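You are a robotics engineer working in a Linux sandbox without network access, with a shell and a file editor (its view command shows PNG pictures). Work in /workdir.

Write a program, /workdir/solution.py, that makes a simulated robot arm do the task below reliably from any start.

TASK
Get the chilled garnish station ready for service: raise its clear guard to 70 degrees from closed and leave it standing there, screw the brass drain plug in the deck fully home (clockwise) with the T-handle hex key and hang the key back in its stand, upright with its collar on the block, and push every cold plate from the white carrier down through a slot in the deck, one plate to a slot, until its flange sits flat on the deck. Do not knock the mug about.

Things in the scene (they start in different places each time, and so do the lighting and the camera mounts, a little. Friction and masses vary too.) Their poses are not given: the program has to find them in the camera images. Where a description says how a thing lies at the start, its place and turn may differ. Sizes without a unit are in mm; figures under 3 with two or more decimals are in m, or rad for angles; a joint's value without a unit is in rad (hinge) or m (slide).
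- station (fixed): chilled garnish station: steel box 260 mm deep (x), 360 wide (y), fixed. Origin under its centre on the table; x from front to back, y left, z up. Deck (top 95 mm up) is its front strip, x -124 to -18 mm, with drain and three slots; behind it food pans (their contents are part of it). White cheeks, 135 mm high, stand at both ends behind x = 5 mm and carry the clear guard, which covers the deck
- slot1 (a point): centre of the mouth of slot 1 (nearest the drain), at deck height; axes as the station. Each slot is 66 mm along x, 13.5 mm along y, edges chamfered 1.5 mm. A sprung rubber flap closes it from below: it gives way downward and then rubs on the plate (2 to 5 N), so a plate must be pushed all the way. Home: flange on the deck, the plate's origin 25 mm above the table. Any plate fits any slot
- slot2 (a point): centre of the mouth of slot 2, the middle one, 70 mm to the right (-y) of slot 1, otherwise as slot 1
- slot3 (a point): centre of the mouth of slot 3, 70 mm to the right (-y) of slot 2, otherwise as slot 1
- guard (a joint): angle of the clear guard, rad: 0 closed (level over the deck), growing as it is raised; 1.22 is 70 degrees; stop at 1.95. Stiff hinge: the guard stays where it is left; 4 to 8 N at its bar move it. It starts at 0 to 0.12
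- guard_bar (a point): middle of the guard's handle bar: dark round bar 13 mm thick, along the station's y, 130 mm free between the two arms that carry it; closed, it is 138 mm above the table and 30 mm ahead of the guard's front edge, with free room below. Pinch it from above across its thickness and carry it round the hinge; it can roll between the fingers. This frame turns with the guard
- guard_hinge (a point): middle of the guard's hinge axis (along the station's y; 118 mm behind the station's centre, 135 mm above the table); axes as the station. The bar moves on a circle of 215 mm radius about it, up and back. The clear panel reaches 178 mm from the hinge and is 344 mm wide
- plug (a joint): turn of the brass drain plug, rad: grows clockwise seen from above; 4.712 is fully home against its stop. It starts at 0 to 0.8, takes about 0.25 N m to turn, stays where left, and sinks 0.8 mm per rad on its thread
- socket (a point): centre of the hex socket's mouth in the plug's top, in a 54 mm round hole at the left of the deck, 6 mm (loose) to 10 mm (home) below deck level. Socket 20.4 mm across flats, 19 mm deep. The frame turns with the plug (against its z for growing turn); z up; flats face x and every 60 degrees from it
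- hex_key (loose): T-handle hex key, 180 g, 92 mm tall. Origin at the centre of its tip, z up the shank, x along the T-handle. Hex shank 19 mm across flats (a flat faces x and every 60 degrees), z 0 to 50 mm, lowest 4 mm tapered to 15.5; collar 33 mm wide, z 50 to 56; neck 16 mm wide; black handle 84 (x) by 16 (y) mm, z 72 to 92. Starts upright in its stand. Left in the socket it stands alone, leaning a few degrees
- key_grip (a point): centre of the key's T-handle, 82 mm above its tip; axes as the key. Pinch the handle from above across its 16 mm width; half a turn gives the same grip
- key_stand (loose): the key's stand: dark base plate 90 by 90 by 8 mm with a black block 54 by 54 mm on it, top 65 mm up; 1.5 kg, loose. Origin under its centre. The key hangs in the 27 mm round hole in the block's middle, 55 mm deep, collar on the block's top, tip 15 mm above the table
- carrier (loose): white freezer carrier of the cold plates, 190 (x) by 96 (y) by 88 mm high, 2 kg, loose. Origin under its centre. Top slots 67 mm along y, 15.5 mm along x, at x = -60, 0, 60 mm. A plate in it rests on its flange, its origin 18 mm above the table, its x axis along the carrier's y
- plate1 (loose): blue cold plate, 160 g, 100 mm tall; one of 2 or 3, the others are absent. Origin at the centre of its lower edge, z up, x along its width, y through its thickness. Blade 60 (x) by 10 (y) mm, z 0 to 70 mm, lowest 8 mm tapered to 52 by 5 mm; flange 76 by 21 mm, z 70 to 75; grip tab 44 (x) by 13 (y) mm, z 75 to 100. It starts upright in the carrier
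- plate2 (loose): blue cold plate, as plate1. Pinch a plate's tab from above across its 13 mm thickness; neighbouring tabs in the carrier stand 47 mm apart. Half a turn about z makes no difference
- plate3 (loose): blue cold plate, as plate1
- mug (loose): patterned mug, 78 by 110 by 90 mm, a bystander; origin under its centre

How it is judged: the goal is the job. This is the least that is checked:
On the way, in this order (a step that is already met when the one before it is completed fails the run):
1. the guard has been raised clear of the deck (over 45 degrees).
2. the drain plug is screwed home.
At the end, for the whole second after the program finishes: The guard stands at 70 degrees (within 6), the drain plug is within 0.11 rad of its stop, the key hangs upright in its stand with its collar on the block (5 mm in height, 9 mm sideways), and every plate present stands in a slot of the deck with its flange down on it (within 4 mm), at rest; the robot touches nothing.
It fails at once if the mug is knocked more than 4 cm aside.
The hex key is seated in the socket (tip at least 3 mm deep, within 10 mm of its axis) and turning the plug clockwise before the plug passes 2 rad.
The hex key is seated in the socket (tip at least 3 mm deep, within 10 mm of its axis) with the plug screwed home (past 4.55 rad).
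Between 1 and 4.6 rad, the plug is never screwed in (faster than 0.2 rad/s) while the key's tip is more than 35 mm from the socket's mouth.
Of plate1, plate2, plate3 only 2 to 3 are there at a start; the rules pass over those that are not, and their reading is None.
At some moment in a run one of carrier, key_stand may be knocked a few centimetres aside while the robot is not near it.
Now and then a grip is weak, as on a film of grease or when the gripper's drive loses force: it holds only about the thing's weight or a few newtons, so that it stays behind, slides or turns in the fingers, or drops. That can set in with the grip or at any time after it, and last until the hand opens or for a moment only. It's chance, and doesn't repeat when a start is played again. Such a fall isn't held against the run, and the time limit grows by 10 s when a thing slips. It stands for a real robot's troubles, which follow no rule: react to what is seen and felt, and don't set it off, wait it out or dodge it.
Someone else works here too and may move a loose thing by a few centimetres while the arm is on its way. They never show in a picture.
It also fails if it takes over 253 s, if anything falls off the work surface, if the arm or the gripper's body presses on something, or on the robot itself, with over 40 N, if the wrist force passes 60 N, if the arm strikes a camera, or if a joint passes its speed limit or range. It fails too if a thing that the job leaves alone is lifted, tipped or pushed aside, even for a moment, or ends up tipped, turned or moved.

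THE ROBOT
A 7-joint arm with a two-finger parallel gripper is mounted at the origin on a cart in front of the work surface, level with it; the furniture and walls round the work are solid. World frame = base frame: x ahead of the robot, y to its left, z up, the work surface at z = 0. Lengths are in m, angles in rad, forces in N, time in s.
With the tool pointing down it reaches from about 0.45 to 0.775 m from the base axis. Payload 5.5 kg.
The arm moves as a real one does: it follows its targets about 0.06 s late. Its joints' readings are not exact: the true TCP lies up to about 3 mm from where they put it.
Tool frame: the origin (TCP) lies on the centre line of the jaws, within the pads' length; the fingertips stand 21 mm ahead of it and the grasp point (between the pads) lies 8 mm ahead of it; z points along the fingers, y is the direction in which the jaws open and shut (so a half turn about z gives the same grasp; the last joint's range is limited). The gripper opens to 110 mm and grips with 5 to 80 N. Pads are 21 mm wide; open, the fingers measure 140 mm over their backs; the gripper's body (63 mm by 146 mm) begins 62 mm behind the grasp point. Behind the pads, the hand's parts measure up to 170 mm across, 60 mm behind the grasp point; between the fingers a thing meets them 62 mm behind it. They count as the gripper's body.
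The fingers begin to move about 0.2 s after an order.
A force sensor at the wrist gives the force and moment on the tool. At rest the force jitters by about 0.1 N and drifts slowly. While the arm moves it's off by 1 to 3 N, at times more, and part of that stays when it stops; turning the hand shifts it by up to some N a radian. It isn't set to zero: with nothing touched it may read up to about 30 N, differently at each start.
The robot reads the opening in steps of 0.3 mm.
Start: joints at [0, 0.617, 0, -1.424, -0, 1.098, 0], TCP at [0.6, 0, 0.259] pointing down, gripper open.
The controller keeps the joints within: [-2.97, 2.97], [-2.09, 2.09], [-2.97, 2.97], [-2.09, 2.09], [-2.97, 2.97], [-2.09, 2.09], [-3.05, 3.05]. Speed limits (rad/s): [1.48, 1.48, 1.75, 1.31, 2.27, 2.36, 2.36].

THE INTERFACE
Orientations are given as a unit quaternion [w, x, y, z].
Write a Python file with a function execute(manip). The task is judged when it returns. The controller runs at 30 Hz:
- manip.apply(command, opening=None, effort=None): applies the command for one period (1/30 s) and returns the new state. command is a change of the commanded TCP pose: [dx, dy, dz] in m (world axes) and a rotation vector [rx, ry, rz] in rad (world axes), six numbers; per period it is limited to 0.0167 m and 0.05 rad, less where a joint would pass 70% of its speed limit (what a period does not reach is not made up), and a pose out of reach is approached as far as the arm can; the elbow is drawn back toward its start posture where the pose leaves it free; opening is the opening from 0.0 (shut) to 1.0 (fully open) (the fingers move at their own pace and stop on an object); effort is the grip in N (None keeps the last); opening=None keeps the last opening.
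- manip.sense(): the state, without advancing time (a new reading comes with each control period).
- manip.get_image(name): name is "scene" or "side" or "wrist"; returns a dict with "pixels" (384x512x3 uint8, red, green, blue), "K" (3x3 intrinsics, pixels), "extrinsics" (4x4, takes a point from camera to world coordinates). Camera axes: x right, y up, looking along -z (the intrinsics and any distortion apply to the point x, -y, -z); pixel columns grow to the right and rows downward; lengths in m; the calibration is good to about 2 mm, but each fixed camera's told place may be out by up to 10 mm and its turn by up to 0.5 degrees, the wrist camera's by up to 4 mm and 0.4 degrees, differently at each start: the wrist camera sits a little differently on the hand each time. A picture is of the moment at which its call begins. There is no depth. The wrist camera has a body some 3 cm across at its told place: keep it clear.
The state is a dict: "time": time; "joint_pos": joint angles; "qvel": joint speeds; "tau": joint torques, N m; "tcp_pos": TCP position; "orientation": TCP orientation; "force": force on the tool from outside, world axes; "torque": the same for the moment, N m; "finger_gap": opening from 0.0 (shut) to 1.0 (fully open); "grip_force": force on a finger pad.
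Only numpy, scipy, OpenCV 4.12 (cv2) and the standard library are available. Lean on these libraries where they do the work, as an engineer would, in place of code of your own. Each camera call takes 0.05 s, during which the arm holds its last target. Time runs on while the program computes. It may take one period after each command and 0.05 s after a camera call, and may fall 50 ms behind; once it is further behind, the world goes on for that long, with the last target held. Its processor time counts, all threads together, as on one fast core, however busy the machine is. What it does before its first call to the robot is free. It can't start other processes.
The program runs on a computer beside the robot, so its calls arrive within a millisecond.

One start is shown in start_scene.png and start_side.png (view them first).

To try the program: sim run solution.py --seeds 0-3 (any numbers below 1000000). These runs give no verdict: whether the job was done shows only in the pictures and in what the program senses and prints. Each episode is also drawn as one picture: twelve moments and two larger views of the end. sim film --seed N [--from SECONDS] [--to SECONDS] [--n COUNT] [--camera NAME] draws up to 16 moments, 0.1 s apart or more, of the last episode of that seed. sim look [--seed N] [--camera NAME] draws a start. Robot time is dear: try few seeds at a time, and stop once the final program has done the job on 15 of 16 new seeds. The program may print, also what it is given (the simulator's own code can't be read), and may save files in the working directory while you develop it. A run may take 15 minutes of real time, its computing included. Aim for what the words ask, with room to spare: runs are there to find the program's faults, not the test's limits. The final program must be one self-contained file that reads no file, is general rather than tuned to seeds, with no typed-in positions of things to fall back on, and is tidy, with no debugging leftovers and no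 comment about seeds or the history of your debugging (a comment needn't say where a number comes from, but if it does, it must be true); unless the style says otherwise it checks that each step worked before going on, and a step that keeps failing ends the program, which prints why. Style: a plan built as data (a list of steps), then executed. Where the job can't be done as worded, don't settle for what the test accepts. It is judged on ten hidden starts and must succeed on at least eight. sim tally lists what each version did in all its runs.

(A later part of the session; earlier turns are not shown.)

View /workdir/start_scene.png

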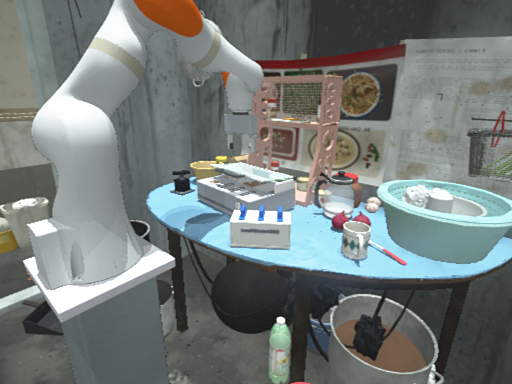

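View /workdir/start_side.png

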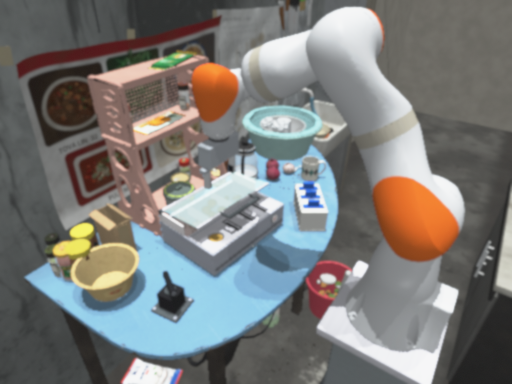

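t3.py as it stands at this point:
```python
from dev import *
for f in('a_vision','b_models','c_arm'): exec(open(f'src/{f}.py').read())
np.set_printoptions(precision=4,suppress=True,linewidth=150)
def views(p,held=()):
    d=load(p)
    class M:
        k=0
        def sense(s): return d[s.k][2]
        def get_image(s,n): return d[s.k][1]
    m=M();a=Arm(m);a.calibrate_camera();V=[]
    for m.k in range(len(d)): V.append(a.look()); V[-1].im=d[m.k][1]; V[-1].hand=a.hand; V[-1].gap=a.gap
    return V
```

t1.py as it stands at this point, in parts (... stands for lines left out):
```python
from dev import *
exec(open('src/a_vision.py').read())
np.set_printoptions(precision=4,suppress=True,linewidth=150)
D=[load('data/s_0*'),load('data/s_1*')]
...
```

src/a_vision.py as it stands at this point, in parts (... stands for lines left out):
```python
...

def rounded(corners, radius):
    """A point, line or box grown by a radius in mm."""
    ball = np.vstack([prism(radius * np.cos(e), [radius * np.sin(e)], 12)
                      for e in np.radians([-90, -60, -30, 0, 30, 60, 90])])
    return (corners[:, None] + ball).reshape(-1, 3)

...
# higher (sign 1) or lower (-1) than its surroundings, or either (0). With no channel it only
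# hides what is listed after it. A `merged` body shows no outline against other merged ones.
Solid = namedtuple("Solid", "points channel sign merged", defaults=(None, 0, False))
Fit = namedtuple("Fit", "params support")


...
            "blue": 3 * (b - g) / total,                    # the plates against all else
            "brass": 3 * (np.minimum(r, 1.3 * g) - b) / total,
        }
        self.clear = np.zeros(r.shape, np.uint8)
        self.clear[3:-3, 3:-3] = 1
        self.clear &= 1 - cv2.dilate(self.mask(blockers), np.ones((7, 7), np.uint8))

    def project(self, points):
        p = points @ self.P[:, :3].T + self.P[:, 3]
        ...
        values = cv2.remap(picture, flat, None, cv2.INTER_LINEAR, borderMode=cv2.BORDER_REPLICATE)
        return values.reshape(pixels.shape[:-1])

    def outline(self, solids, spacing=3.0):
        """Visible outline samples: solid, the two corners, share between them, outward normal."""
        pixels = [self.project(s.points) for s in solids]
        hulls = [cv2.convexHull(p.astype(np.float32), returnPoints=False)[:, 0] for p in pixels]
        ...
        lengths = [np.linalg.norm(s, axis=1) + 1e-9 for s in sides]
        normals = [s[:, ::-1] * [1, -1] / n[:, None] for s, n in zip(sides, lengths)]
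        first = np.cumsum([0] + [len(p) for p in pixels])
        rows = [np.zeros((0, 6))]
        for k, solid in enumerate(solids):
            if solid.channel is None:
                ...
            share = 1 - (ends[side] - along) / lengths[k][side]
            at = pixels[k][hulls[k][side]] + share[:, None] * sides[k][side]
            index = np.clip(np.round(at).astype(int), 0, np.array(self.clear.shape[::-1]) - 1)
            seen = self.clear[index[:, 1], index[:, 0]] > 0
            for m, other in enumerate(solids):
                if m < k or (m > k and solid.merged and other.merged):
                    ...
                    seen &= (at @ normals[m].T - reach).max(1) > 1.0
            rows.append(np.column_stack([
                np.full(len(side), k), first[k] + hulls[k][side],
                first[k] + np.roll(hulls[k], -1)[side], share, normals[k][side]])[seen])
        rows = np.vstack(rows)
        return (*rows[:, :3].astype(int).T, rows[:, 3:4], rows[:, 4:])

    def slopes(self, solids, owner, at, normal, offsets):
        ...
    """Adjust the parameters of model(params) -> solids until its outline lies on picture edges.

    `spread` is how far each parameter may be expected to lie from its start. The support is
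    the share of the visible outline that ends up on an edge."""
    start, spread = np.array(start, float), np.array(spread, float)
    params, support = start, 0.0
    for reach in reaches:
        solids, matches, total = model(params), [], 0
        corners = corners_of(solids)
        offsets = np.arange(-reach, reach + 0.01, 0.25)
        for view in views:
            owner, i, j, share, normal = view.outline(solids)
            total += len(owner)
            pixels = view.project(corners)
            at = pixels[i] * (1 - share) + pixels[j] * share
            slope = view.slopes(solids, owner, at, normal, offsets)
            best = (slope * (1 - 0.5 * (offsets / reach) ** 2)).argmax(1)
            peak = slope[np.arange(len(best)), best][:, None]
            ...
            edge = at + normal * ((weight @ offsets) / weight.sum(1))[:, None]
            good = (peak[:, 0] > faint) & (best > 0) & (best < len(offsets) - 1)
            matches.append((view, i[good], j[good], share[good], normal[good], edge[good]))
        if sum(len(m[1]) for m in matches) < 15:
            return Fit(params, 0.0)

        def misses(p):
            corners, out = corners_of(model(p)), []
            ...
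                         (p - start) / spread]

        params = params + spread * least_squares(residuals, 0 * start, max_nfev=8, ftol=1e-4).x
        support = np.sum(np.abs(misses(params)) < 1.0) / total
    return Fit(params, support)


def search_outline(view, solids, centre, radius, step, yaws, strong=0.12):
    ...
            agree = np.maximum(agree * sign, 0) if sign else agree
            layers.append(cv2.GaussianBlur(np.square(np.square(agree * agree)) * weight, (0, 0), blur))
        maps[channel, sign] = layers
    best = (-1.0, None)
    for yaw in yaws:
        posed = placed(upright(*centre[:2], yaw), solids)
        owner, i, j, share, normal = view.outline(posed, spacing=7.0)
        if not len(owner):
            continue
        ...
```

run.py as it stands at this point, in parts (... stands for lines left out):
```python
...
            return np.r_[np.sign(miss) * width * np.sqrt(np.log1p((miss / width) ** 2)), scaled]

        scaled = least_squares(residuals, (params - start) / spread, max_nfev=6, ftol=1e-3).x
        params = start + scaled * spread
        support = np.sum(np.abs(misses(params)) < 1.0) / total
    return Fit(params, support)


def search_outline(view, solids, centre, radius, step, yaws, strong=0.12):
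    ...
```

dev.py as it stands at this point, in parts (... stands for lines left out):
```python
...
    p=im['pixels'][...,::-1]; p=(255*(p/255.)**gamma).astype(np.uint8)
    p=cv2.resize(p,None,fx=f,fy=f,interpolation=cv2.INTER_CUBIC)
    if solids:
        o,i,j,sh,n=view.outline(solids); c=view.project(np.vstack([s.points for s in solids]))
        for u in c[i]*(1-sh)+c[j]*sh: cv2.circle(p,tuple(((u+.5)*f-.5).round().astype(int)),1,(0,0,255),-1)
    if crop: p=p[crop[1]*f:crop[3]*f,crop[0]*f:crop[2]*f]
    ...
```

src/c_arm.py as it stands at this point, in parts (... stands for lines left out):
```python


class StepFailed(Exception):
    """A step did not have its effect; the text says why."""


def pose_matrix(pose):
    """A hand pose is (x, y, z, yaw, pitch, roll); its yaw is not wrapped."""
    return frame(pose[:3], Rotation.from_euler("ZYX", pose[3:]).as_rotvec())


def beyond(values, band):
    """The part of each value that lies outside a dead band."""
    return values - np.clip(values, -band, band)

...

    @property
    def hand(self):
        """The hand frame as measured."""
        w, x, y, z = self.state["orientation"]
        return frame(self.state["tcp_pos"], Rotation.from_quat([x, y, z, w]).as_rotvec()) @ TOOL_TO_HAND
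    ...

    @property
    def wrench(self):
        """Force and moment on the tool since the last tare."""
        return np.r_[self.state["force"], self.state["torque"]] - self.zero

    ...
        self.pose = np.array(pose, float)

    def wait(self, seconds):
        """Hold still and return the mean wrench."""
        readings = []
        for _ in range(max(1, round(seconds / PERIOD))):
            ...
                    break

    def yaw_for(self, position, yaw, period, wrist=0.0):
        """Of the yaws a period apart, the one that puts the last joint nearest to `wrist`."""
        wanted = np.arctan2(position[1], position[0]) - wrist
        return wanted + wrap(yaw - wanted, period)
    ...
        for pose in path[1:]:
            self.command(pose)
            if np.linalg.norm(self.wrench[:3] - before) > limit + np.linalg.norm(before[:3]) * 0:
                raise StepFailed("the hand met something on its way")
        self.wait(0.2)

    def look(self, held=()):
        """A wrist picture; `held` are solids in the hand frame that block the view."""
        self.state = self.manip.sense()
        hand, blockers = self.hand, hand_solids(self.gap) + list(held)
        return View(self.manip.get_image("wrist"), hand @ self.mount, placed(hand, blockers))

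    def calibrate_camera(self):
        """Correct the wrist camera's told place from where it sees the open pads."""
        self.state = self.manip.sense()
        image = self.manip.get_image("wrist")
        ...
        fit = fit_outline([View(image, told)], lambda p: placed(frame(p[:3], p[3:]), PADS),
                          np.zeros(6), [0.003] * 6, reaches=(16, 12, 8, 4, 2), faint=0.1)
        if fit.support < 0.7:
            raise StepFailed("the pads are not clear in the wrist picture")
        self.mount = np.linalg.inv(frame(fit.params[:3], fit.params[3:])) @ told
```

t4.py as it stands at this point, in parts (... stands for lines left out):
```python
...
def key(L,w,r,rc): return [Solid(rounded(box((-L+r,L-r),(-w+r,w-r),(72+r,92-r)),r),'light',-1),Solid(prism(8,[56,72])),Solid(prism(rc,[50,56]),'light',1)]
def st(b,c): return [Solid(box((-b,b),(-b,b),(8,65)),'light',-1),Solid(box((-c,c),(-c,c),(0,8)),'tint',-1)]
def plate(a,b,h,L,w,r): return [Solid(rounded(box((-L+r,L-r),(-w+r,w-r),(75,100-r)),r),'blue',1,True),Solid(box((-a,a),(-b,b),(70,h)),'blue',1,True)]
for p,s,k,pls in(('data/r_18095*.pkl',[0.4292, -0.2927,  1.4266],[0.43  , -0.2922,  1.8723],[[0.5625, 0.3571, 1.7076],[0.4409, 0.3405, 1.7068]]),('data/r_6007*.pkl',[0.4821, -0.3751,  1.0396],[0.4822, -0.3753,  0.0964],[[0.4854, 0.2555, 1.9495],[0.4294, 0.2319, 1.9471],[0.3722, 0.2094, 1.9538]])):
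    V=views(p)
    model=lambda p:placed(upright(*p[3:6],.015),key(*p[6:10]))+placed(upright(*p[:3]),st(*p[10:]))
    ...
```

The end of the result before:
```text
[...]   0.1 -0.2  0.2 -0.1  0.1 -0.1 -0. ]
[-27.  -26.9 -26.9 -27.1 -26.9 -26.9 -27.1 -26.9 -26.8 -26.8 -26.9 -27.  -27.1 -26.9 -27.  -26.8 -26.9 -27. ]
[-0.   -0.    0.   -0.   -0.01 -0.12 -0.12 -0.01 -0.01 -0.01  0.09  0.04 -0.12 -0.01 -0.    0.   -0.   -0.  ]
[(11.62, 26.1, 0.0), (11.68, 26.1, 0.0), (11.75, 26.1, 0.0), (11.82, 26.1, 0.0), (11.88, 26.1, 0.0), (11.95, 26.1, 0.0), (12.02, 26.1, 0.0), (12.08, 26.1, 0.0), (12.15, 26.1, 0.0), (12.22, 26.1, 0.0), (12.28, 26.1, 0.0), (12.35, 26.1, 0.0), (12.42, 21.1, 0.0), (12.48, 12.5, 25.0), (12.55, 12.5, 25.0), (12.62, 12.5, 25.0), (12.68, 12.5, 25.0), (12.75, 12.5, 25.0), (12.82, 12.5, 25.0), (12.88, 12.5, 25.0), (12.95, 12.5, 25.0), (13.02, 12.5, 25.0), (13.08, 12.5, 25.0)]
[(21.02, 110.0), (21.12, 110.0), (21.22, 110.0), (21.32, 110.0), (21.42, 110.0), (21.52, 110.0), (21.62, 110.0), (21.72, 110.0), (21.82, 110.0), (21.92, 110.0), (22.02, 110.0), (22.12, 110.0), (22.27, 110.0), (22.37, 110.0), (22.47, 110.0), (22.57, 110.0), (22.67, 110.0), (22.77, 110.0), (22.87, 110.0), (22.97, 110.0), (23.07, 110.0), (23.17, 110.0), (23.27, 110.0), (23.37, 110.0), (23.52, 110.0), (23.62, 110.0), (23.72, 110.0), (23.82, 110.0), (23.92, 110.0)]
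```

```bash
cd /workdir; python3 - <<'E'
s=open('src/a_vision.py').read()
s=s.replace('''Fit = namedtuple("Fit", "params support")''','''Fit = namedtuple("Fit", "params support parts")''')
s=s.replace('''        self.clear = np.zeros(r.shape, np.uint8)
        self.clear[3:-3, 3:-3] = 1
        self.clear &= 1 - cv2.dilate(self.mask(blockers), np.ones((7, 7), np.uint8))
''','''        self.clear = np.zeros(r.shape, bool)
        self.clear[3:-3, 3:-3] = True
        self.clear &= cv2.dilate(self.mask(blockers), np.ones((7, 7), np.uint8)) == 0
        self.blue = self.clear & (self.channels["blue"] > 0.38)
        self.table = self.clear & (self.channels["tint"] > 0.33) & ~self.blue
        self.dark = self.clear & (total < 0.38 * np.percentile(total[self.clear], 80))
''')
s=s.replace("seen = self.clear[index[:, 1], index[:, 0]] > 0","seen = self.clear[index[:, 1], index[:, 0]]")
s=s.replace('''    def outline(self, solids''','''    def blobs(self, mask, z, least_area):
        """Patches of a mask, largest first: (centre at height z, pixels). Area in square mm."""
        solid = cv2.morphologyEx(mask.astype(np.uint8), cv2.MORPH_OPEN, np.ones((3, 3), np.uint8))
        count, labels, stats, centres = cv2.connectedComponentsWithStats(solid)
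        areas = stats[:, cv2.CC_STAT_AREA] * ((self.camera[2, 3] - z) / self.K[0, 0] / MM) ** 2
        return [(self.on_plane(centres[k], z), labels == k)
                for k in np.argsort(-areas) if k and areas[k] > least_area]

    def outline(self, solids''')
s=s.replace('''        """Visible outline samples: solid, the two corners, share between them, outward normal."""''','''        """Visible outline samples: solid, the two corners, share between them, pixel, normal."""''')
s=s.replace("rows = [np.zeros((0, 6))]","rows = [np.zeros((0, 8))]").replace("share, normals[k][side]])[seen])","share, at, normals[k][side]])[seen])")
s=s.replace("rows[:, 3:4], rows[:, 4:])","rows[:, 3:4], rows[:, 4:6], rows[:, 6:])")
s=s.replace('''    the share of the visible outline that ends up on an edge."""''','''    the share of the visible outline that ends up on an edge, in all and for each solid."""''')
s=s.replace('''    params, support = start, 0.0
    for reach in reaches:
        solids, matches, total = model(params), [], 0
        corners = corners_of(solids)
''','''    params = start
    for reach in reaches:
        solids, matches, owners, matched = model(params), [], [], []
''')
s=s.replace('''            owner, i, j, share, normal = view.outline(solids)
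            total += len(owner)
            pixels = view.project(corners)
            at = pixels[i] * (1 - share) + pixels[j] * share
''','''            owner, i, j, share, at, normal = view.outline(solids)
''')
s=s.replace('''        if sum(len(m[1]) for m in matches) < 15:
            return Fit(params, 0.0)
''','''            owners += list(owner)
            matched += list(owner[good])
        if len(matched) < 15:
            return Fit(params, 0.0, np.zeros(len(solids)))
''')
s=s.replace('''        support = np.sum(np.abs(misses(params)) < 1.0) / total
    return Fit(params, support)
''','''    hits = np.bincount(matched, np.abs(misses(params)) < 1.0, len(solids))
    return Fit(params, hits.sum() / len(owners),
               hits / np.maximum(np.bincount(owners, minlength=len(solids)), 1))


def edge_score(view, solids, strong=0.25):
    """How well an outline lies on picture edges as it is, from -1 to 1."""
    owner, _, _, _, at, normal = view.outline(solids)
    slope = view.slopes(solids, owner, at, normal, np.array([-1.0, 0.0, 1.0])).max(1)
    return np.tanh(slope / strong).sum() / max(len(slope), 20)
''')
s=s.replace("owner, i, j, share, normal = view.outline(posed, spacing=7.0)","owner, i, j, share, _, normal = view.outline(posed, spacing=6.0)")
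s=s.replace("best = (-1.0, None)","best = (-1.0, np.r_[centre[:2], 0.0])")
s=s.replace('''    ball = np.vstack([prism(radius * np.cos(e), [radius * np.sin(e)], 12)
                      for e in np.radians([-90, -60, -30, 0, 30, 60, 90])])''','''    ball = np.vstack([prism(radius * np.cos(e), [radius * np.sin(e)], 12)
                      for e in np.radians([-75, -40, 0, 40, 75])])''')
open('src/a_vision.py','w').write(s)
s=open('dev.py').read()
s=s.replace("o,i,j,sh,n=view.outline","o,i,j,sh,_,n=view.outline");open('dev.py','w').write(s)
E
cat > src/b_models.py <<'E'


# ---------------------------------------------------------------- shapes of things

# The hand frame has its origin at the grasp point, z up the fingers, x toward the wrist camera
# and y along the jaws' travel.
TOOL_TO_HAND = frame((0, 0, 8 * MM), (0, np.pi, 0))
FULL_GAP = 110.0
PADS = [Solid(box((-10.5, 10.5), (55 * s, 57.5 * s), (-13, 13)), "light", -1) for s in (-1, 1)]


def hand_solids(gap):
    fingers = [box((-11, 11), (s * gap / 2, s * (gap / 2 + 15)), (-13, 75)) for s in (-1, 1)]
    return [Solid(points) for points in fingers + [box((-32, 32), (-85, 85), (75, 100))]]


# The station, in its own frame. Slots are listed in the order in which they are filled.
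DECK_Z = 0.095
SLOTS = [np.array([-0.072, y, DECK_Z]) for y in (-0.105, -0.035, 0.035)]
DRAIN = np.array([-0.072, 0.111, DECK_Z])
SLOT_RIMS = [Solid(box((-36.4, 36.4), (-11.1, 11.1), (0,)) + slot, "light", -1) for slot in SLOTS]
STATION = SLOT_RIMS + [Solid(prism(23.2, [-6]) + DRAIN, "brass", 1),
                       Solid(box((-129.5, 129.5), (-178.3, 178.3), (0, 95)), "tint", -1)]

HINGE = np.array([0.118, 0.0, 0.135])
BAR = np.array([-0.215, 0.0, 0.003])
BAR_WIDTH = 13.0
GUARD_HANDLE = [Solid(rounded(box((-215,), (-70, 70), (3,)), 6.5), "light", -1, True)] + [
    Solid(rounded(box((-215, -178), (y,), (3,)), 4.5), "light", -1, True) for y in (-70, 70)]
GUARD_GOAL = np.radians(70)


def guard_frame(angle):
    return frame(HINGE, (0, angle, 0))


# The plug, about the centre of its socket's mouth.
PLUG_FACE = Solid(prism(23.0, [0]), "brass", 1)
SOCKET_MOUTH = Solid(prism(10.2 / np.cos(np.pi / 6), [0], 6, np.pi / 6), "light", -1)
SOCKET_DEPTH = 0.019
PLUG_HOME = 4.712
PLUG_PITCH = 0.8 * MM
SIXTH = np.pi / 3
KEY_PLAY = 0.14

KEY = [Solid(rounded(box((-36, 36), (-2, 2), (78, 86)), 6.2), "light", -1),
       Solid(prism(8, [56, 72], 12)),
       Solid(prism(16, [50, 56]), "light", 1)]
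KEY_GRIP = frame((0, 0, 0.082))
KEY_WIDTH = 16.0
KEY_HUNG_Z = 0.015
STAND = [Solid(box((-26.8, 26.8), (-26.8, 26.8), (8, 65)), "light", -1),
         Solid(box((-44, 44), (-44, 44), (0, 8)), "tint", -1)]
STAND_TOP = 0.065

PLATE = [Solid(rounded(box((-17.2, 17.2), (-0.8, 0.8), (78, 95.5)), 4.4), "blue", 1, True),
         Solid(box((-37.6, 37.6), (-10, 10), (70, 73)), "blue", 1, True)]
PLATE_GRIP = frame((0, 0, 0.091))
PLATE_WIDTH = 13.0
PLATE_STORED_Z = 0.017
PLATE_HOME_Z = 0.025
E
cat > src/c_arm.py <<'E'


# ---------------------------------------------------------------- the arm

PERIOD = 1 / 30
WRIST_RANGE = 3.0


class StepFailed(Exception):
    """A step did not have its effect; the text says why."""


def require(condition, otherwise):
    if not condition:
        raise StepFailed(otherwise)


def pose_matrix(pose):
    """A hand pose is (x, y, z, yaw, pitch, roll); its yaw is not wrapped."""
    return frame(pose[:3], Rotation.from_euler("ZYX", pose[3:]).as_rotvec())


def pose_of(hand):
    """The pose of a hand frame, with the yaw that leaves the last joint nearest its middle."""
    pose = np.r_[hand[:3, 3], Rotation.from_matrix(hand[:3, :3]).as_euler("ZYX")]
    pose[3] = nearest_yaw(pose, pose[3], 2 * np.pi)
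    return pose


def nearest_yaw(position, yaw, period, wrist=0.0):
    """Of the yaws a period apart, the one that puts the last joint nearest to `wrist`."""
    wanted = np.arctan2(position[1], position[0]) - wrist
    return wanted + wrap(yaw - wanted, period)


def level(position, yaw):
    return np.r_[position, yaw, 0.0, 0.0]


def raised(pose, dz):
    return pose + (0, 0, dz, 0, 0, 0)


def beyond(values, band):
    """The part of each value that lies outside a dead band."""
    return values - np.clip(values, -band, band)


class Arm:
    def __init__(self, manip):
        self.manip = manip
        self.state = manip.sense()
        self.pose = pose_of(self.hand)      # the commanded pose
        self.mount = None                   # the wrist camera in the hand frame
        self.held_width = None              # the gap to expect while something is gripped
        self.idle_readings = []
        self.turning_bias = np.zeros(3)     # the part of the force offset that turns with the hand
        self.zero = np.zeros(6)

    @property
    def hand(self):
        """The hand frame as measured."""
        w, x, y, z = self.state["orientation"]
        tool = frame(self.state["tcp_pos"], Rotation.from_quat([x, y, z, w]).as_rotvec())
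        return tool @ TOOL_TO_HAND

    @property
    def gap(self):
        return self.state["finger_gap"] * FULL_GAP

    @property
    def wrench(self):
        """Force and moment on the tool since the last tare."""
        force = self.state["force"] - self.hand[:3, :3] @ self.turning_bias
        return np.r_[force, self.state["torque"]] - self.zero

    def command(self, pose, **gripper):
        """One control period toward a pose. Fails as soon as a grip gives way."""
        old, new = (pose_matrix(p) @ np.linalg.inv(TOOL_TO_HAND) for p in (self.pose, pose))
        turn = cv2.Rodrigues(new[:3, :3] @ old[:3, :3].T)[0][:, 0]
        self.state = self.manip.apply(np.r_[new[:3, 3] - old[:3, 3], turn], **gripper)
        self.pose = np.array(pose, float)
        if self.held_width and abs(self.gap - self.held_width) > 3.5:
            self.held_width = None
            raise StepFailed("the grip gave way")

    def wait(self, seconds):
        """Hold still and return the mean wrench."""
        readings = []
        for _ in range(max(1, round(seconds / PERIOD))):
            self.command(self.pose)
            readings.append(self.wrench)
        return np.mean(readings, axis=0)

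    def tare(self):
        self.zero = self.zero + self.wait(0.15)

    def open(self, gap, wait=True):
        self.held_width = None
        self.command(self.pose, opening=gap / FULL_GAP)
        for _ in range(45 if wait else 0):
            if abs(self.gap - gap) < 1.5:
                break
            self.wait(PERIOD)

    def grip(self, width, effort):
        """Close gently, so that the thing settles between the pads, then firmly."""
        self.command(self.pose, opening=0.0, effort=10.0)
        self.wait(0.45)
        self.command(self.pose, effort=effort)
        self.wait(0.35)
        require(abs(self.gap - width) < 2.5, f"the jaws closed to {self.gap:.1f} mm, not {width:.0f}")
        self.held_width = self.gap

    def move(self, *waypoints, speed=0.25, spin=1.0, limit=18.0):
        """Go through poses, cutting corners slightly. Fails if the force passes the limit."""
        before = self.wrench[:3]
        for _ in range(2):
            path = [self.pose]
            for goal in waypoints:
                change = goal - path[-1]
                seconds = max(np.linalg.norm(change[:3]) / speed, np.linalg.norm(change[3:]) / spin)
                path += list(np.linspace(path[-1], goal, int(seconds / PERIOD) + 2)[1:])
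            window = np.hanning(13)[1:-1]
            path = np.array(path[:1] * 9 + path + path[-1:] * 10)
            path = np.column_stack([np.convolve(c, window / window.sum(), "valid") for c in path.T])
            for pose in path:
                self.command(pose)
                force = np.linalg.norm(self.wrench[:3] - before)
                if force > limit and np.linalg.norm(self.wrench[:3]) > np.linalg.norm(before):
                    raise StepFailed("the hand met something on its way")
            self.wait(0.2)
            reached = pose_of(self.hand)
            reached[3] = self.pose[3] + wrap(reached[3] - self.pose[3])
            miss = np.abs(reached - self.pose)
            if miss[:3].max() < 1.5 * MM and miss[3:].max() < 0.01:
                break
            # The controller drops what a period does not reach: go on from where the hand is.
            self.pose, waypoints = reached, waypoints[-1:]

    def give(self, band=2.5):
        """A small sideways step that relieves the sideways force."""
        return np.r_[capped(beyond(self.wrench[:2], band) * 0.02 * MM, 0.4 * MM), 0, 0, 0, 0]

    def slide(self, distance, speed, limit, yielding=True):
        """Move down (or up, if negative) until the distance is covered or the opposing force
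        reaches the limit. Returns what is left of the distance."""
        way, goal, pace = -np.sign(distance), self.pose[2] - distance, 0.0
        while (left := way * (goal - self.pose[2])) > 1e-6:
            load = -way * self.wrench[2] / limit
            if load > 1:
                break
            pace = min(pace + 0.02, speed * np.clip(1.2 - load, 0.25, 1.0))
            self.command(raised(self.pose, way * min(pace * PERIOD, left)) + yielding * self.give())
        self.wait(0.15)
        return way * (goal - self.hand[2, 3])

    def look(self, held=()):
        """A wrist picture; `held` are solids in the hand frame that block the view."""
        self.state = self.manip.sense()
        hand, blockers = self.hand, hand_solids(self.gap) + list(held)
        if self.held_width is None:
            self.learn_bias()
        return View(self.manip.get_image("wrist"), hand @ self.mount, placed(hand, blockers))

    def learn_bias(self):
        """Take the present reading as untouched, and split the offset into fixed and turning."""
        self.idle_readings.append((np.c_[np.eye(3), self.hand[:3, :3]], self.state["force"]))
        rows, forces = zip(*self.idle_readings)
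        damping = np.c_[np.zeros((3, 3)), 0.15 * np.eye(3)]
        self.turning_bias = np.linalg.lstsq(
            np.vstack([*rows, damping]), np.r_[np.concatenate(forces), 0, 0, 0], rcond=None)[0][3:]
        self.zero = self.zero + self.wrench

    def calibrate_camera(self):
        """Correct the wrist camera's told place from where it sees the open pads."""
        self.state = self.manip.sense()
        image = self.manip.get_image("wrist")
        told = np.linalg.inv(self.hand) @ np.array(image["extrinsics"])
        fit = fit_outline([View(image, told)], lambda p: placed(frame(p[:3], p[3:]), PADS),
                          np.zeros(6), [0.003] * 6, reaches=(16, 12, 8, 4, 2), faint=0.1)
        require(fit.support > 0.7, "the pads are not clear in the wrist picture")
        self.mount = np.linalg.inv(frame(fit.params[:3], fit.params[3:])) @ told
        self.learn_bias()
E
cat > src/d_find.py <<'E'


# ---------------------------------------------------------------- finding things

def fit_upright(views, solids, start, z=0.0, z_spread=0.002):
    """Fit x, y, yaw and height of solids that stand upright; returns the frame and the fit."""
    fit = fit_outline(views, lambda p: placed(upright(*p), solids), [*start[:3], z],
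                      [0.006, 0.006, 0.06, z_spread])
    return upright(*fit.params), fit


def flat(T):
    return np.r_[T[:2, 3], yaw_of(T)]


def find_station(view):
    middle = view.on_plane(view.K[:2, 2] - (0, 60), DECK_Z)
    start = search_outline(view, STATION, middle, 0.16, 0.008, np.arange(-0.6, 0.61, 0.04))
    for _ in range(2):
        station, fit = fit_upright([view], STATION, start, z_spread=1e-5)
        start = fit.params
    LOG("station", fit)
    require(fit.support > 0.45, "the station is not to be seen")
    return station


def find_guard(views, station, angles):
    """The guard's angle and where its bar is."""
    def model(p):
        return placed(station @ frame((p[1], p[2], 0)) @ guard_frame(p[0]), GUARD_HANDLE)

    start = max(angles, key=lambda a: sum(edge_score(v, model([a, 0, 0])) for v in views))
    fit = fit_outline(views, model, [start, 0, 0], [0.06, 0.0015, 0.002])
    LOG("guard", fit)
    require(fit.support > 0.5, "the guard's bar is not to be seen")
    angle, dx, dy = fit.params
    return angle, moved(station @ frame((dx, dy, 0)) @ guard_frame(angle), BAR)


def find_socket(views, station, expected):
    """The plug's turn, within 30 degrees of the expected one, and the socket's mouth as the
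    last view has it."""
    z = DECK_Z - 0.006 - PLUG_PITCH * expected
    start, turns = moved(station, DRAIN)[:2], expected + np.linspace(-SIXTH / 2, SIXTH / 2, 43)

    def mouth(p):
        return station @ frame(np.r_[moved(np.linalg.inv(station), [*p[:2], 0])[:2], z], (0, 0, -p[2]))

    scores = 0
    for view in views:
        face = fit_outline([view], lambda p: placed(mouth([*p, 0]), [PLUG_FACE]), start, [0.003] * 2)
        require(face.support > 0.4, "the plug is not to be seen")
        scores += np.array([edge_score(view, placed(mouth([*face.params, turn]), [SOCKET_MOUTH]), 0.15)
                            for turn in turns])
    turn = expected + np.angle(scores @ np.exp(6j * (turns - expected))) / 6
    fit = fit_outline(views[-1:], lambda p: placed(mouth(p), [SOCKET_MOUTH, PLUG_FACE]),
                      [*face.params, turn], [0.002, 0.002, 0.01], reaches=(3, 2))
    LOG("socket", turn, fit, scores.min(), scores.max())
    return turn, mouth(fit.params)[:3, 3]


def find_stand(view, near=None, radius=0.06):
    """The key's stand, near a point or else wherever something dark stands on the table."""
    if near is None:
        ring = np.ones((41, 41), np.uint8)
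        spots = [(centre, 0.03) for centre, patch in view.blobs(view.dark, 0.05, 1200)
                 if view.table[(cv2.dilate(patch.astype(np.uint8), ring) > 0) & ~patch].mean() > 0.3]
    else:
        spots = [(near, radius)]
    found = [fit_upright([view], STAND, search_outline(view, STAND, centre, reach, 0.004,
                                                       np.arange(0, np.pi / 2, 0.1)), z_spread=1e-5)
             for centre, reach in spots[:5]]
    stand, fit = max(found, key=lambda f: f[1].support, default=(None, None))
    LOG("stand", [f[1] for f in found])
    return stand if found and fit.support > 0.45 and fit.parts[1] > 0.45 else None


def find_standing_key(view, tip, surroundings=(), loose=False):
    """The key with its tip at a point: upright, or leaning if it stands loose in the socket."""
    lean = 0.06 if loose else 1e-4

    def key(p):
        return frame(p[:3], (p[4], p[5], 0)) @ upright(0, 0, p[3])

    start = search_outline(view, placed(frame((0, 0, tip[2])), KEY), tip, 0.008 if loose else 0.004,
                           0.002, np.arange(0, np.pi, 0.06))
    off = (start[:2] - tip[:2]) * loose / KEY_GRIP[2, 3]
    fit = fit_outline([view], lambda p: placed(key(p), KEY) + list(surroundings),
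                      [*(tip[:2] if loose else start[:2]), tip[2], start[2], -off[1], off[0]],
                      [0.0005 if loose else 0.002] * 2 + [0.001, 0.06, lean, lean], reaches=(4, 3, 2, 2))
    LOG("key", fit)
    return key(fit.params) if fit.parts[0] > 0.5 else None


def find_standing_plates(view, z):
    plates = []
    for centre, _ in view.blobs(view.blue, z + 0.08, 500):
        start = search_outline(view, placed(frame((0, 0, z)), PLATE), centre, 0.012, 0.003,
                               np.arange(0, np.pi, 0.1))
        plate, fit = fit_upright([view], PLATE, start, z, 0.004)
        LOG("plate", fit)
        if fit.support > 0.65 and abs(plate[2, 3] - z) < 0.008:
            plates.append(plate)
    return plates


def find_in_hand(view, hand, solids, grasp):
    """How a pinched thing has slid and turned between the pads: its frame in the hand frame."""
    def slipped(p):
        return frame((p[0], 0, p[1]), (0, p[2], 0)) @ grasp

    fit = fit_outline([view], lambda p: placed(hand @ slipped(p), solids), [0, 0, 0],
                      [0.002, 0.003, 0.03])
    LOG("in hand", fit)
    return slipped(fit.params), fit
E
cat > src/e_job.py <<'E'


# ---------------------------------------------------------------- the job

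SURVEY_Z = 0.38         # above the raised guard
CARRY_Z = 0.235         # a carried thing clears the cheeks and the plates on the deck
LANE_X = -0.08          # along this line of the station the hand clears the raised guard
HALF_TURN = upright(0, 0, np.pi)


class Job:
    """What is known about the scene, and the actions that the plan is made of."""

    def __init__(self, manip):
        self.arm = Arm(manip)
        self.ahead = self.arm.pose[:2].copy()
        self.station = None
        self.guard = 0.06
        self.plug, self.socket = 0.4, None
        self.stand = None
        self.key_in_socket = False
        self.plates = []        # those still to be loaded
        self.loaded = []        # slots that hold a plate
        self.grasp = None       # the held thing's frame in the hand frame

    # ------------------------------------------------------------ getting about

    def over(self, x, y, z, yaw=0.0):
        """A level hand pose given in the station's frame."""
        return level(np.r_[moved(self.station, (x, y, 0))[:2], z], yaw_of(self.station) + yaw)

    def local(self, point):
        return moved(np.linalg.inv(self.station), point[:3])

    def travel(self, goal, height=CARRY_Z):
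        """Rise, go round the front of the guard and come down to a pose."""
        start = self.arm.pose
        ends = [self.local(start), self.local(goal)]
        spots = [start[:2]]
        if not (min(ends[0][1], ends[1][1]) > 0.22 or max(ends[0][1], ends[1][1]) < -0.22):
            for x, y, _ in ends:
                if x > LANE_X + 0.02:
                    spots.append(self.over(LANE_X, y, 0)[:2])
                elif abs(y) > 0.22:
                    spots.append(self.over(LANE_X, np.sign(y) * 0.17, 0)[:2])
        spots.append(goal[:2])
        along = np.r_[0, np.cumsum(np.linalg.norm(np.diff(spots, axis=0), axis=1) + 1e-6)]
        way = [start + (goal - start) * share for share in along / along[-1]]
        for k, (pose, spot) in enumerate(zip(way, spots)):
            pose[:3] = *spot, max(height, start[2] if k < len(way) - 1 else goal[2])
        self.arm.move(*way, goal)

    def hand_for(self, thing, grasp):
        """The hand pose that puts a held thing, or its half-turned twin, at a frame."""
        poses = [pose_of(thing @ twin @ np.linalg.inv(grasp)) for twin in (np.eye(4), HALF_TURN)]
        return min(poses, key=lambda p: abs(p[3] - np.arctan2(p[1], p[0])))

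    def pinch(self, locate, thing, grip, width, effort):
        """Come down on a standing thing, looking again until it keeps still, and pinch it."""
        arm = self.arm
        arm.open(width + 24, wait=False)
        for _ in range(4):
            pose = self.hand_for(thing, np.linalg.inv(grip))
            arm.move(raised(pose, 0.055))
            before, thing = thing, locate(arm.look(), thing)
            require(thing is not None, "it is no longer where it was seen")
            if np.linalg.norm((thing @ grip - before @ grip)[:2, 3]) < 0.005:
                break
        closer = pose_of(thing @ grip)
        if abs(wrap(closer[3] - pose[3])) > np.pi / 2:
            closer = pose_of(thing @ HALF_TURN @ grip)
        closer[3] = pose[3] + wrap(closer[3] - pose[3])
        arm.move(raised(closer, 0.035), closer, speed=0.07, limit=10.0)
        arm.grip(width, effort)
        self.grasp = np.linalg.inv(grip)

    def draw_out(self, distance):
        """Lift the held thing straight out of whatever it stands in."""
        require(self.arm.slide(-distance, 0.1, 25.0) < 0.005, "it does not come out")

    def insert(self, target, mouth, push, twist=0.0):
        """Lower the held thing into an opening until its tip is at the target height and felt
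        to stop. If it lands beside the opening, probe round about. `target` is the hand pose."""
        arm = self.arm
        along, across = pose_matrix(level((0, 0, 0), target[3]))[:2, :2].T
        for a, b in ((0, 0), (3.5, 0), (-3.5, 0), (0, 3.5), (0, -3.5), (7, 0), (-7, 0), (11, 0), (-11, 0)):
            start = raised(target, mouth + 0.007)
            start[:2] += (a * along + b * across) * MM
            if a or b:
                arm.slide(arm.pose[2] - start[2], 0.05, 25.0)
            arm.move(start, speed=0.15)
            arm.tare()
            arm.slide(0.017, 0.02, 9.0)
            if twist and arm.hand[2, 3] > target[2] + mouth - 0.008:
                self.work_in(twist, target[2] + mouth - 0.010)
            LOG("insert", (a, b), arm.hand[2, 3] - target[2] - mouth, arm.wrench, arm.pose - start)
            if arm.hand[2, 3] < target[2] + mouth - 0.008:
                arm.slide(max(arm.pose[2] - target[2] - 0.006, 0.0), 0.05, push)
                arm.slide(arm.pose[2] - target[2] + 0.012, 0.015, push)
                short = arm.hand[2, 3] - target[2]
                LOG("inserted", short, arm.wrench, arm.pose - target, arm.gap)
                return short
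        raise StepFailed("the opening was not found")

    def work_in(self, twist, bottom):
        """Turn to and fro under light pressure until the hand has sunk to a height."""
        arm, middle = self.arm, self.arm.pose[3]
        for phase in np.linspace(0, 2 * np.pi, 60):
            pose = raised(arm.pose, np.clip((arm.wrench[2] - 6.0) * 0.04, -0.4, 0.4) * MM) + arm.give()
            pose[3] = middle + twist * np.sin(phase)
            arm.command(pose)
            if arm.hand[2, 3] < bottom:
                break

    def let_go(self, width):
        """Ease off the load, open the jaws and rise clear."""
        arm = self.arm
        for _ in range(15):
            arm.command(raised(arm.pose, np.clip((arm.wrench[2] - 3.0) * 0.03, 0, 0.3) * MM)
                        + arm.give(1.0))
        arm.open(width + 20)
        arm.move(raised(arm.pose, 0.045), speed=0.15)

    # ------------------------------------------------------------ looking round

    def calibrate(self):
        if self.arm.state["time"] > 0:
            self.arm.move(raised(self.arm.pose, 0.02) + (0, 0.04, 0, 0, 0, 0))
        self.arm.calibrate_camera()

    def survey_station(self):
        self.arm.move(level((self.ahead[0] - 0.1, self.ahead[1], SURVEY_Z), 0.0))
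        self.station = find_station(self.arm.look())

    def survey_sides(self):
        """Find the stand and the plates on either side of the station."""
        self.stand, self.plates = None, []
        for side in (1, -1):
            self.arm.move(self.over(0.0, 0.32 * side, SURVEY_Z))
            view = self.arm.look()
            plates = find_standing_plates(view, PLATE_STORED_Z)
            if plates:
                self.plates = plates
            else:
                self.stand = find_stand(view)
        require(self.stand is not None, "the key's stand is not to be seen")
        require(len(self.plates) >= 2, "the plates are not to be seen")

    # ------------------------------------------------------------ the guard

    def sight_guard(self):
        """Measure the guard's angle, ending above the bar with the jaws across it."""
        arm, views = self.arm, []
        x, _, z = moved(guard_frame(self.guard), BAR)
        top = max(arm.pose[2], z + 0.09)
        above = self.over(x, 0, z + 0.075, np.pi / 2)
        above[3] = nearest_yaw(above, above[3], np.pi)
        arm.move(raised(arm.pose, top - arm.pose[2]))
        if self.guard < 0.6:
            arm.move(self.over(x + 0.035, 0, z + 0.12))
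            views.append(arm.look())
        arm.open(BAR_WIDTH + 14, wait=False)
        arm.move(raised(above, top - above[2]) if self.guard >= 0.6 else above, above)
        views.append(arm.look())
        self.guard, bar = find_guard(views, self.station, np.arange(
            max(0.0, self.guard - 0.3), self.guard + 0.2, 0.01))
        return level(bar, above[3])

    def raise_guard(self):
        arm = self.arm
        pose = raised(self.sight_guard(), -0.004)
        if abs(self.guard - GUARD_GOAL) < 0.04:
            return
        try:
            arm.move(raised(pose, 0.03), pose, speed=0.07, limit=12.0)
            arm.grip(BAR_WIDTH, 30.0)
            offset = pose[:3] - moved(self.station @ guard_frame(self.guard), BAR)
            shares = np.linspace(0, 1, 30 + int(100 * abs(GUARD_GOAL - self.guard)))
            for self.guard in self.guard + (GUARD_GOAL - self.guard) * shares ** 2 * (3 - 2 * shares):
                guard = self.station @ guard_frame(self.guard)
                outward = guard[:3, 0]
                offset += capped(outward * beyond(arm.wrench[:3] @ outward, 3.0) * 0.03 * MM, 0.5 * MM)
                arm.command(level(moved(guard, BAR) + offset, pose[3]))
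                require(np.linalg.norm(arm.wrench[:3]) < 30, "the guard resists")
            arm.wait(0.2)
        finally:
            arm.open(BAR_WIDTH + 14)
        self.sight_guard()
        require(abs(self.guard - GUARD_GOAL) < 0.04,
                f"the guard stands at {np.degrees(self.guard):.0f} degrees")

    # ------------------------------------------------------------ the plug and the key

    def sight_deck(self):
        """Refine the station's pose and measure the plug, now that the deck lies open."""
        arm = self.arm
        arm.open(FULL_GAP, wait=False)
        arm.move(raised(arm.pose, 0), self.over(LANE_X, 0, arm.pose[2], arm.pose[3] - yaw_of(self.station)),
                 self.over(LANE_X, 0, CARRY_Z))
        views = [arm.look()]
        self.station, fit = fit_upright(views, STATION, flat(self.station), z_spread=1e-5)
        LOG("deck", fit)
        require(fit.support > 0.5, "the deck is not to be seen")
        arm.move(self.over(DRAIN[0], DRAIN[1] - 0.06, 0.17, np.pi / 2))
        views.append(arm.look())
        self.plug, self.socket = find_socket(views, self.station, self.plug)

    def sight_stand(self, held=()):
        """Look at the stand from above; it may have been moved since it was last seen."""
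        for height in (CARRY_Z, 0.32):
            x, y, _ = self.local(self.stand[:3, 3])
            self.travel(self.over(x - 0.04, y, height))
            view = self.arm.look(held)
            stand = find_stand(view, self.stand[:3, 3], 0.06 if height == CARRY_Z else 0.12)
            if stand is not None:
                self.stand = stand
                return view
        raise StepFailed("the key's stand is not to be seen")

    def key_in_stand(self, view, _=None):
        stand = find_stand(view, self.stand[:3, 3])
        if stand is None:
            return None
        self.stand = stand
        return find_standing_key(view, np.r_[stand[:2, 3], KEY_HUNG_Z], placed(stand, STAND))

    def key_in_plug(self, view, _=None):
        return find_standing_key(view, self.socket - (0, 0, SOCKET_DEPTH), loose=True)

    def fetch_key(self):
        """Unless the key is in the hand, take it from wherever it is and lift it clear."""
        arm = self.arm
        if arm.held_width is None:
            arm.open(KEY_WIDTH + 40)
            key = None
            if self.key_in_socket:
                self.travel(self.over(*DRAIN[:2], 0.25))
                locate, key = self.key_in_plug, self.key_in_plug(arm.look())
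            if key is None:
                self.key_in_socket = False
                locate, key = self.key_in_stand, self.key_in_stand(self.sight_stand())
            require(key is not None, "the key is not to be seen")
            self.pinch(locate, key, KEY_GRIP, KEY_WIDTH, 70.0)
            self.draw_out(0.03 if self.key_in_socket else 0.06)
        elif self.key_in_socket:
            self.draw_out(0.03)

    def screw_plug(self):
        arm = self.arm
        self.fetch_key()
        seat = self.hand_for(frame(self.socket - (0, 0, SOCKET_DEPTH)), self.grasp)
        seat[3] = nearest_yaw(seat, yaw_of(self.station) - self.plug, SIXTH, -WRIST_RANGE + SIXTH / 2 + 0.05)
        self.travel(raised(seat, 0.06))
        find_in_hand(arm.look(), arm.hand, KEY, self.grasp)
        self.key_in_socket = True
        short = self.insert(seat, SOCKET_DEPTH, 9.0, twist=0.25)
        require(short < 0.006, "the key does not seat in the socket")
        arm.slide(-0.002, 0.02, 25.0)
        self.turn_key(seat[3])

    def turn_key(self, aligned):
        """Turn the seated key clockwise, following the thread, until the plug's stop is felt."""
        arm, begun, rate = self.arm, self.plug, 0.0
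        try:
            while (moment := arm.wrench[5]) < 0.8:
                require(arm.state["joint_pos"][6] < WRIST_RANGE, "the wrist has no turn left")
                require(np.linalg.norm(arm.wrench[:3]) < 30, "the key binds")
                turned = begun + aligned - arm.pose[3] - KEY_PLAY
                require(turned < PLUG_HOME + 0.5, "the plug's stop was not felt")
                self.plug = float(np.clip(turned, self.plug, PLUG_HOME))
                rate = min(rate + 0.06, 0.8 if turned < PLUG_HOME - 0.3 else 0.25)
                step = rate * PERIOD
                arm.command(arm.pose + arm.give() - (0, 0, PLUG_PITCH * step, step, 0, 0))
                if int(arm.state["time"] * 30) % 15 == 0: LOG("turn", round(turned, 2), arm.wrench, arm.gap)
            LOG("stop", turned, arm.wrench, arm.gap, arm.state["joint_pos"])
        finally:
            for _ in range(10):
                arm.command(arm.pose + (0, 0, 0, KEY_PLAY / 10, 0, 0))
        require(turned > PLUG_HOME - 0.2, "the plug stopped early")

    def check_plug(self):
        """Draw the key out and see that the socket stands as it does at the stop."""
        arm = self.arm
        self.fetch_key()
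        self.travel(self.over(DRAIN[0] - 0.03, DRAIN[1] - 0.045, 0.215), 0.2)
        self.key_in_socket = False
        turn, _ = find_socket([arm.look(placed(self.grasp, [Solid(s.points) for s in KEY]))],
                              self.station, PLUG_HOME)

    def hang_key(self):
        arm = self.arm
        self.fetch_key()
        held = placed(self.grasp, [Solid(s.points) for s in KEY])
        self.sight_stand(held)
        for _ in range(4):
            hung = self.hand_for(upright(*self.stand[:2, 3], yaw_of(self.station), KEY_HUNG_Z), self.grasp)
            arm.move(raised(hung, STAND_TOP - KEY_HUNG_Z + 0.025))
            stand = find_stand(arm.look(held), self.stand[:3, 3])
            require(stand is not None, "the key's stand is not to be seen")
            shift, self.stand = stand[:2, 3] - self.stand[:2, 3], stand
            hung[:2] += shift
            if np.linalg.norm(shift) < 0.005:
                break
        short = self.insert(hung, STAND_TOP - KEY_HUNG_Z, 9.0)
        require(short < 0.005, "the key does not go down into its stand")
        self.let_go(KEY_WIDTH)
        arm.open(KEY_WIDTH + 40, wait=False)
        arm.move(raised(arm.pose, 0.04))
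        require(self.key_in_stand(arm.look()) is not None, "the key does not hang in its stand")

    # ------------------------------------------------------------ the plates

    def stored_plates(self, view):
        return [p for p in find_standing_plates(view, PLATE_STORED_Z) if abs(self.local(p[:3, 3])[1]) > 0.18]

    def nearest_stored_plate(self, view, plate):
        return min(self.stored_plates(view), key=lambda p: np.linalg.norm((p - plate)[:2, 3]), default=None)

    def fetch_plate(self):
        arm = self.arm
        arm.open(FULL_GAP, wait=False)
        middle = np.mean([p[:2, 3] for p in self.plates], axis=0)
        self.travel(level((*middle, 0.26), nearest_yaw(middle, yaw_of(self.plates[0]), np.pi)))
        seen = self.stored_plates(arm.look())
        require(seen, "no plate is to be seen in the carrier")
        if len(seen) == len(self.plates):
            self.plates = seen
        self.pinch(self.nearest_stored_plate, seen[0], PLATE_GRIP, PLATE_WIDTH, 60.0)
        self.plates.sort(key=lambda p: np.linalg.norm(p[:2, 3] - arm.pose[:2]))
        self.draw_out(0.085)

    def load_plate(self, number):
        arm = self.arm
        if not self.plates:
            return
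        if arm.held_width is None:
            self.fetch_plate()
        slot = self.station @ frame((*SLOTS[number][:2], PLATE_HOME_Z))
        home = self.hand_for(slot, self.grasp)
        self.travel(raised(home, 0.11))
        find_in_hand(arm.look(), arm.hand, PLATE, self.grasp)
        short = self.insert(home, DECK_Z - PLATE_HOME_Z, 18.0)
        require(short < 0.004, "the plate does not go home")
        self.let_go(PLATE_WIDTH)
        arm.move(raised(arm.pose, 0.04))
        plate, fit = fit_upright([arm.look()], PLATE, flat(slot), PLATE_HOME_Z, 0.006)
        LOG("loaded", fit, self.local(plate[:3, 3]))
        self.plates.pop(0)
        self.loaded.append(number)


Step = namedtuple("Step", "name action arguments tries", defaults=((), 4))

PLAN = [
    Step("calibrate the wrist camera", Job.calibrate),
    Step("find the station", Job.survey_station),
    Step("find the stand and the plates", Job.survey_sides),
    Step("raise the guard", Job.raise_guard),
    Step("measure the deck and the plug", Job.sight_deck),
    Step("screw the plug home", Job.screw_plug),
    Step("check the plug", Job.check_plug),
    Step("hang the key", Job.hang_key),
    *[Step(f"load plate {n + 1}", Job.load_plate, (n,)) for n in range(len(SLOTS))],
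]


def execute(manip):
    job = Job(manip)
    for step in PLAN:
        for _ in range(step.tries):
            try:
                step.action(job, *step.arguments)
                print(f"{job.arm.state['time']:6.1f} s  done: {step.name}")
                break
            except StepFailed as why:
                print(f"{job.arm.state['time']:6.1f} s  failed to {step.name}: {why}")
        else:
            print(f"Giving up: could not {step.name} in {step.tries} tries.")
            return
E
cat >> src/rec.py <<'E'
def fmt(x):
    if isinstance(x,Fit): return 'Fit(%s %.2f %s)'%(x.params,x.support,x.parts.round(2))
    if isinstance(x,list): return '['+', '.join(map(fmt,x))+']'
    if isinstance(x,float): return '%.4f'%x
    return str(x)
def LOG(*a): print('      ',*map(fmt,a))
E
cat > mk.sh <<'E'
cat src/a_vision.py src/b_models.py src/c_arm.py src/d_find.py src/e_job.py src/rec.py $1 > run.py
E
sh mk.sh; cat > t3.py <<'E'
from dev import *
exec(open('run.py').read())
np.set_printoptions(precision=4,suppress=True,linewidth=150)
def views(p,held=()):
    d=load(p)
    class M:
        k=0
        def sense(s): return d[s.k][2]
        def get_image(s,n): return d[s.k][1]
    m=M();a=Arm(m);a.calibrate_camera();V=[]
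    for m.k in range(len(d)): V.append(a.look()); V[-1].im=d[m.k][1]; V[-1].hand=a.hand; V[-1].gap=a.gap;V[-1].t=d[m.k][2]['time']
    return V
E
cat > t4.py <<'E'
from t3 import *
for p in ('data/r_17029*.pkl','data/r_18095*.pkl','data/r_6007*.pkl'):
    V=views(p); t=time.time()
    S=find_station(V[1]); find_standing_plates(V[2],.017); find_stand(V[2]); st=find_stand(V[3]); find_standing_plates(V[3],.017);print(time.time()-t)
    if len(V)<5: continue
    find_guard(V[4:6],S,np.arange(0,.26,.01));find_guard(V[7:8],S,np.arange(.9,1.4,.01))
    for k in ([9,11],[10],[14],[12]): find_socket([V[i] for i in k],S,.4)
    for k in(17,18):
        st=find_stand(V[k],st[:3,3]);find_standing_key(V[k],np.r_[st[:2,3],.015],placed(st,STAND))
E
python3 t4.py
```

```text
       station Fit([ 0.512  -0.1046  0.1333 -0.    ] 0.72 [0.84 0.91 0.93 0.62 0.66])
       plate Fit([0.5741 0.2199 1.2205 0.0159] 1.00 [0. 1.])
       plate Fit([0.6298 0.1993 1.2219 0.0155] 1.00 [0. 1.])
       plate Fit([0.6864 0.1795 1.2245 0.0162] 1.00 [1. 1.])
       stand []
       stand [Fit([ 0.5305 -0.4492  0.5463 -0.    ] 0.91 [0.83 0.98]), Fit([ 0.738  -0.3241  0.9185 -0.    ] 0.17 [0.33 0.05])]
2.755620241165161
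       station Fit([ 0.5292  0.032  -0.1473 -0.    ] 0.80 [0.95 0.95 0.93 0.74 0.75])
       plate Fit([0.5612 0.3582 1.7084 0.015 ] 1.00 [0. 1.])
       plate Fit([0.4409 0.3418 1.7135 0.015 ] 1.00 [1. 1.])
       stand [Fit([ 0.2469 -0.1636  1.5479  0.    ] 0.00 [0. 0.])]
       stand [Fit([ 0.429  -0.2916  1.4171 -0.    ] 0.86 [0.74 0.98]), Fit([ 0.7433 -0.3238  1.1106 -0.    ] 0.22 [0.37 0.12])]
3.1470229625701904
       guard Fit([ 0.0535  0.0013 -0.0012] 0.76 [0.89 0.49 0.5 ])
       guard Fit([ 1.2109 -0.0004 -0.0012] 0.75 [0.76 0.8  0.62])
       socket -0.0533 Fit([ 0.4752  0.1519 -0.0525] 0.84 [0.58 0.97]) 1.7567 1.8596
       socket 0.2165 Fit([0.4758 0.1516 0.2168] 0.75 [0.7  0.77]) 0.1978 0.2782
       socket 0.2396 Fit([0.4761 0.1515 0.2404] 0.69 [0.63 0.71]) 0.1648 0.2756
       socket -0.0312 Fit([ 0.4747  0.1515 -0.0298] 0.73 [0.63 0.77]) 0.6280 0.6810
       stand [Fit([ 0.4296 -0.292   1.4186 -0.    ] 0.86 [0.79 0.91])]
       key Fit([ 0.4296 -0.2922  0.0147  1.8743 -0.      0.    ] 0.90 [0.73 0.   1.   0.93 1.  ])
       stand [Fit([ 0.4297 -0.2924  1.4205 -0.    ] 0.84 [0.79 0.89])]
       key Fit([ 0.43   -0.2926  0.0146  1.8729 -0.      0.    ] 0.95 [0.88 0.   1.   1.   0.98])
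       station Fit([ 0.5513 -0.0701 -0.1163  0.    ] 0.52 [0.53 0.69 0.78 0.76 0.42])
       plate Fit([0.484  0.2544 1.9524 0.0151] 1.00 [1. 1.])
       plate Fit([0.4282 0.2311 1.9517 0.0146] 1.00 [1. 1.])
       plate Fit([0.3715 0.2089 1.9453 0.0143] 1.00 [1. 1.])
       stand [Fit([ 0.2449 -0.1625  0.1353  0.    ] 0.00 [0. 0.])]
       stand [Fit([ 0.4819 -0.3755  1.0523 -0.    ] 0.92 [0.86 0.96]), Fit([ 0.7437 -0.3262  1.08   -0.    ] 0.29 [0.43 0.19])]
2.6496081352233887
       guard Fit([ 0.0435 -0.0012  0.001 ] 0.78 [0.9  0.64 0.45])
       guard Fit([ 1.2023 -0.0009 -0.    ] 0.82 [0.79 1.   0.93])
       socket 0.8574 Fit([0.493  0.0502 0.8559] 0.83 [0.57 0.95]) 1.8326 1.9100
       socket 0.8419 Fit([0.4932 0.0493 0.8417] 0.70 [0.43 0.84]) 0.7823 0.8310
       socket 0.5883 Fit([0.4933 0.0496 0.5884] 0.78 [0.84 0.75]) 0.5748 0.7206
       socket 0.7894 Fit([0.4924 0.0502 0.7894] 0.71 [0.63 0.75]) 0.8934 0.9612
       stand [Fit([ 0.4825 -0.3751  1.0463 -0.    ] 0.86 [0.77 0.93])]
       key Fit([ 0.4821 -0.3752  0.015   0.0982  0.     -0.    ] 0.97 [0.92 0.   1.   0.97 1.  ])
       stand [Fit([ 0.4827 -0.3751  1.0449 -0.    ] 0.94 [0.91 0.99])]
       key Fit([ 0.4821 -0.3752  0.0139  0.0965  0.     -0.    ] 0.92 [0.76 0.   1.   1.   0.99])
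```

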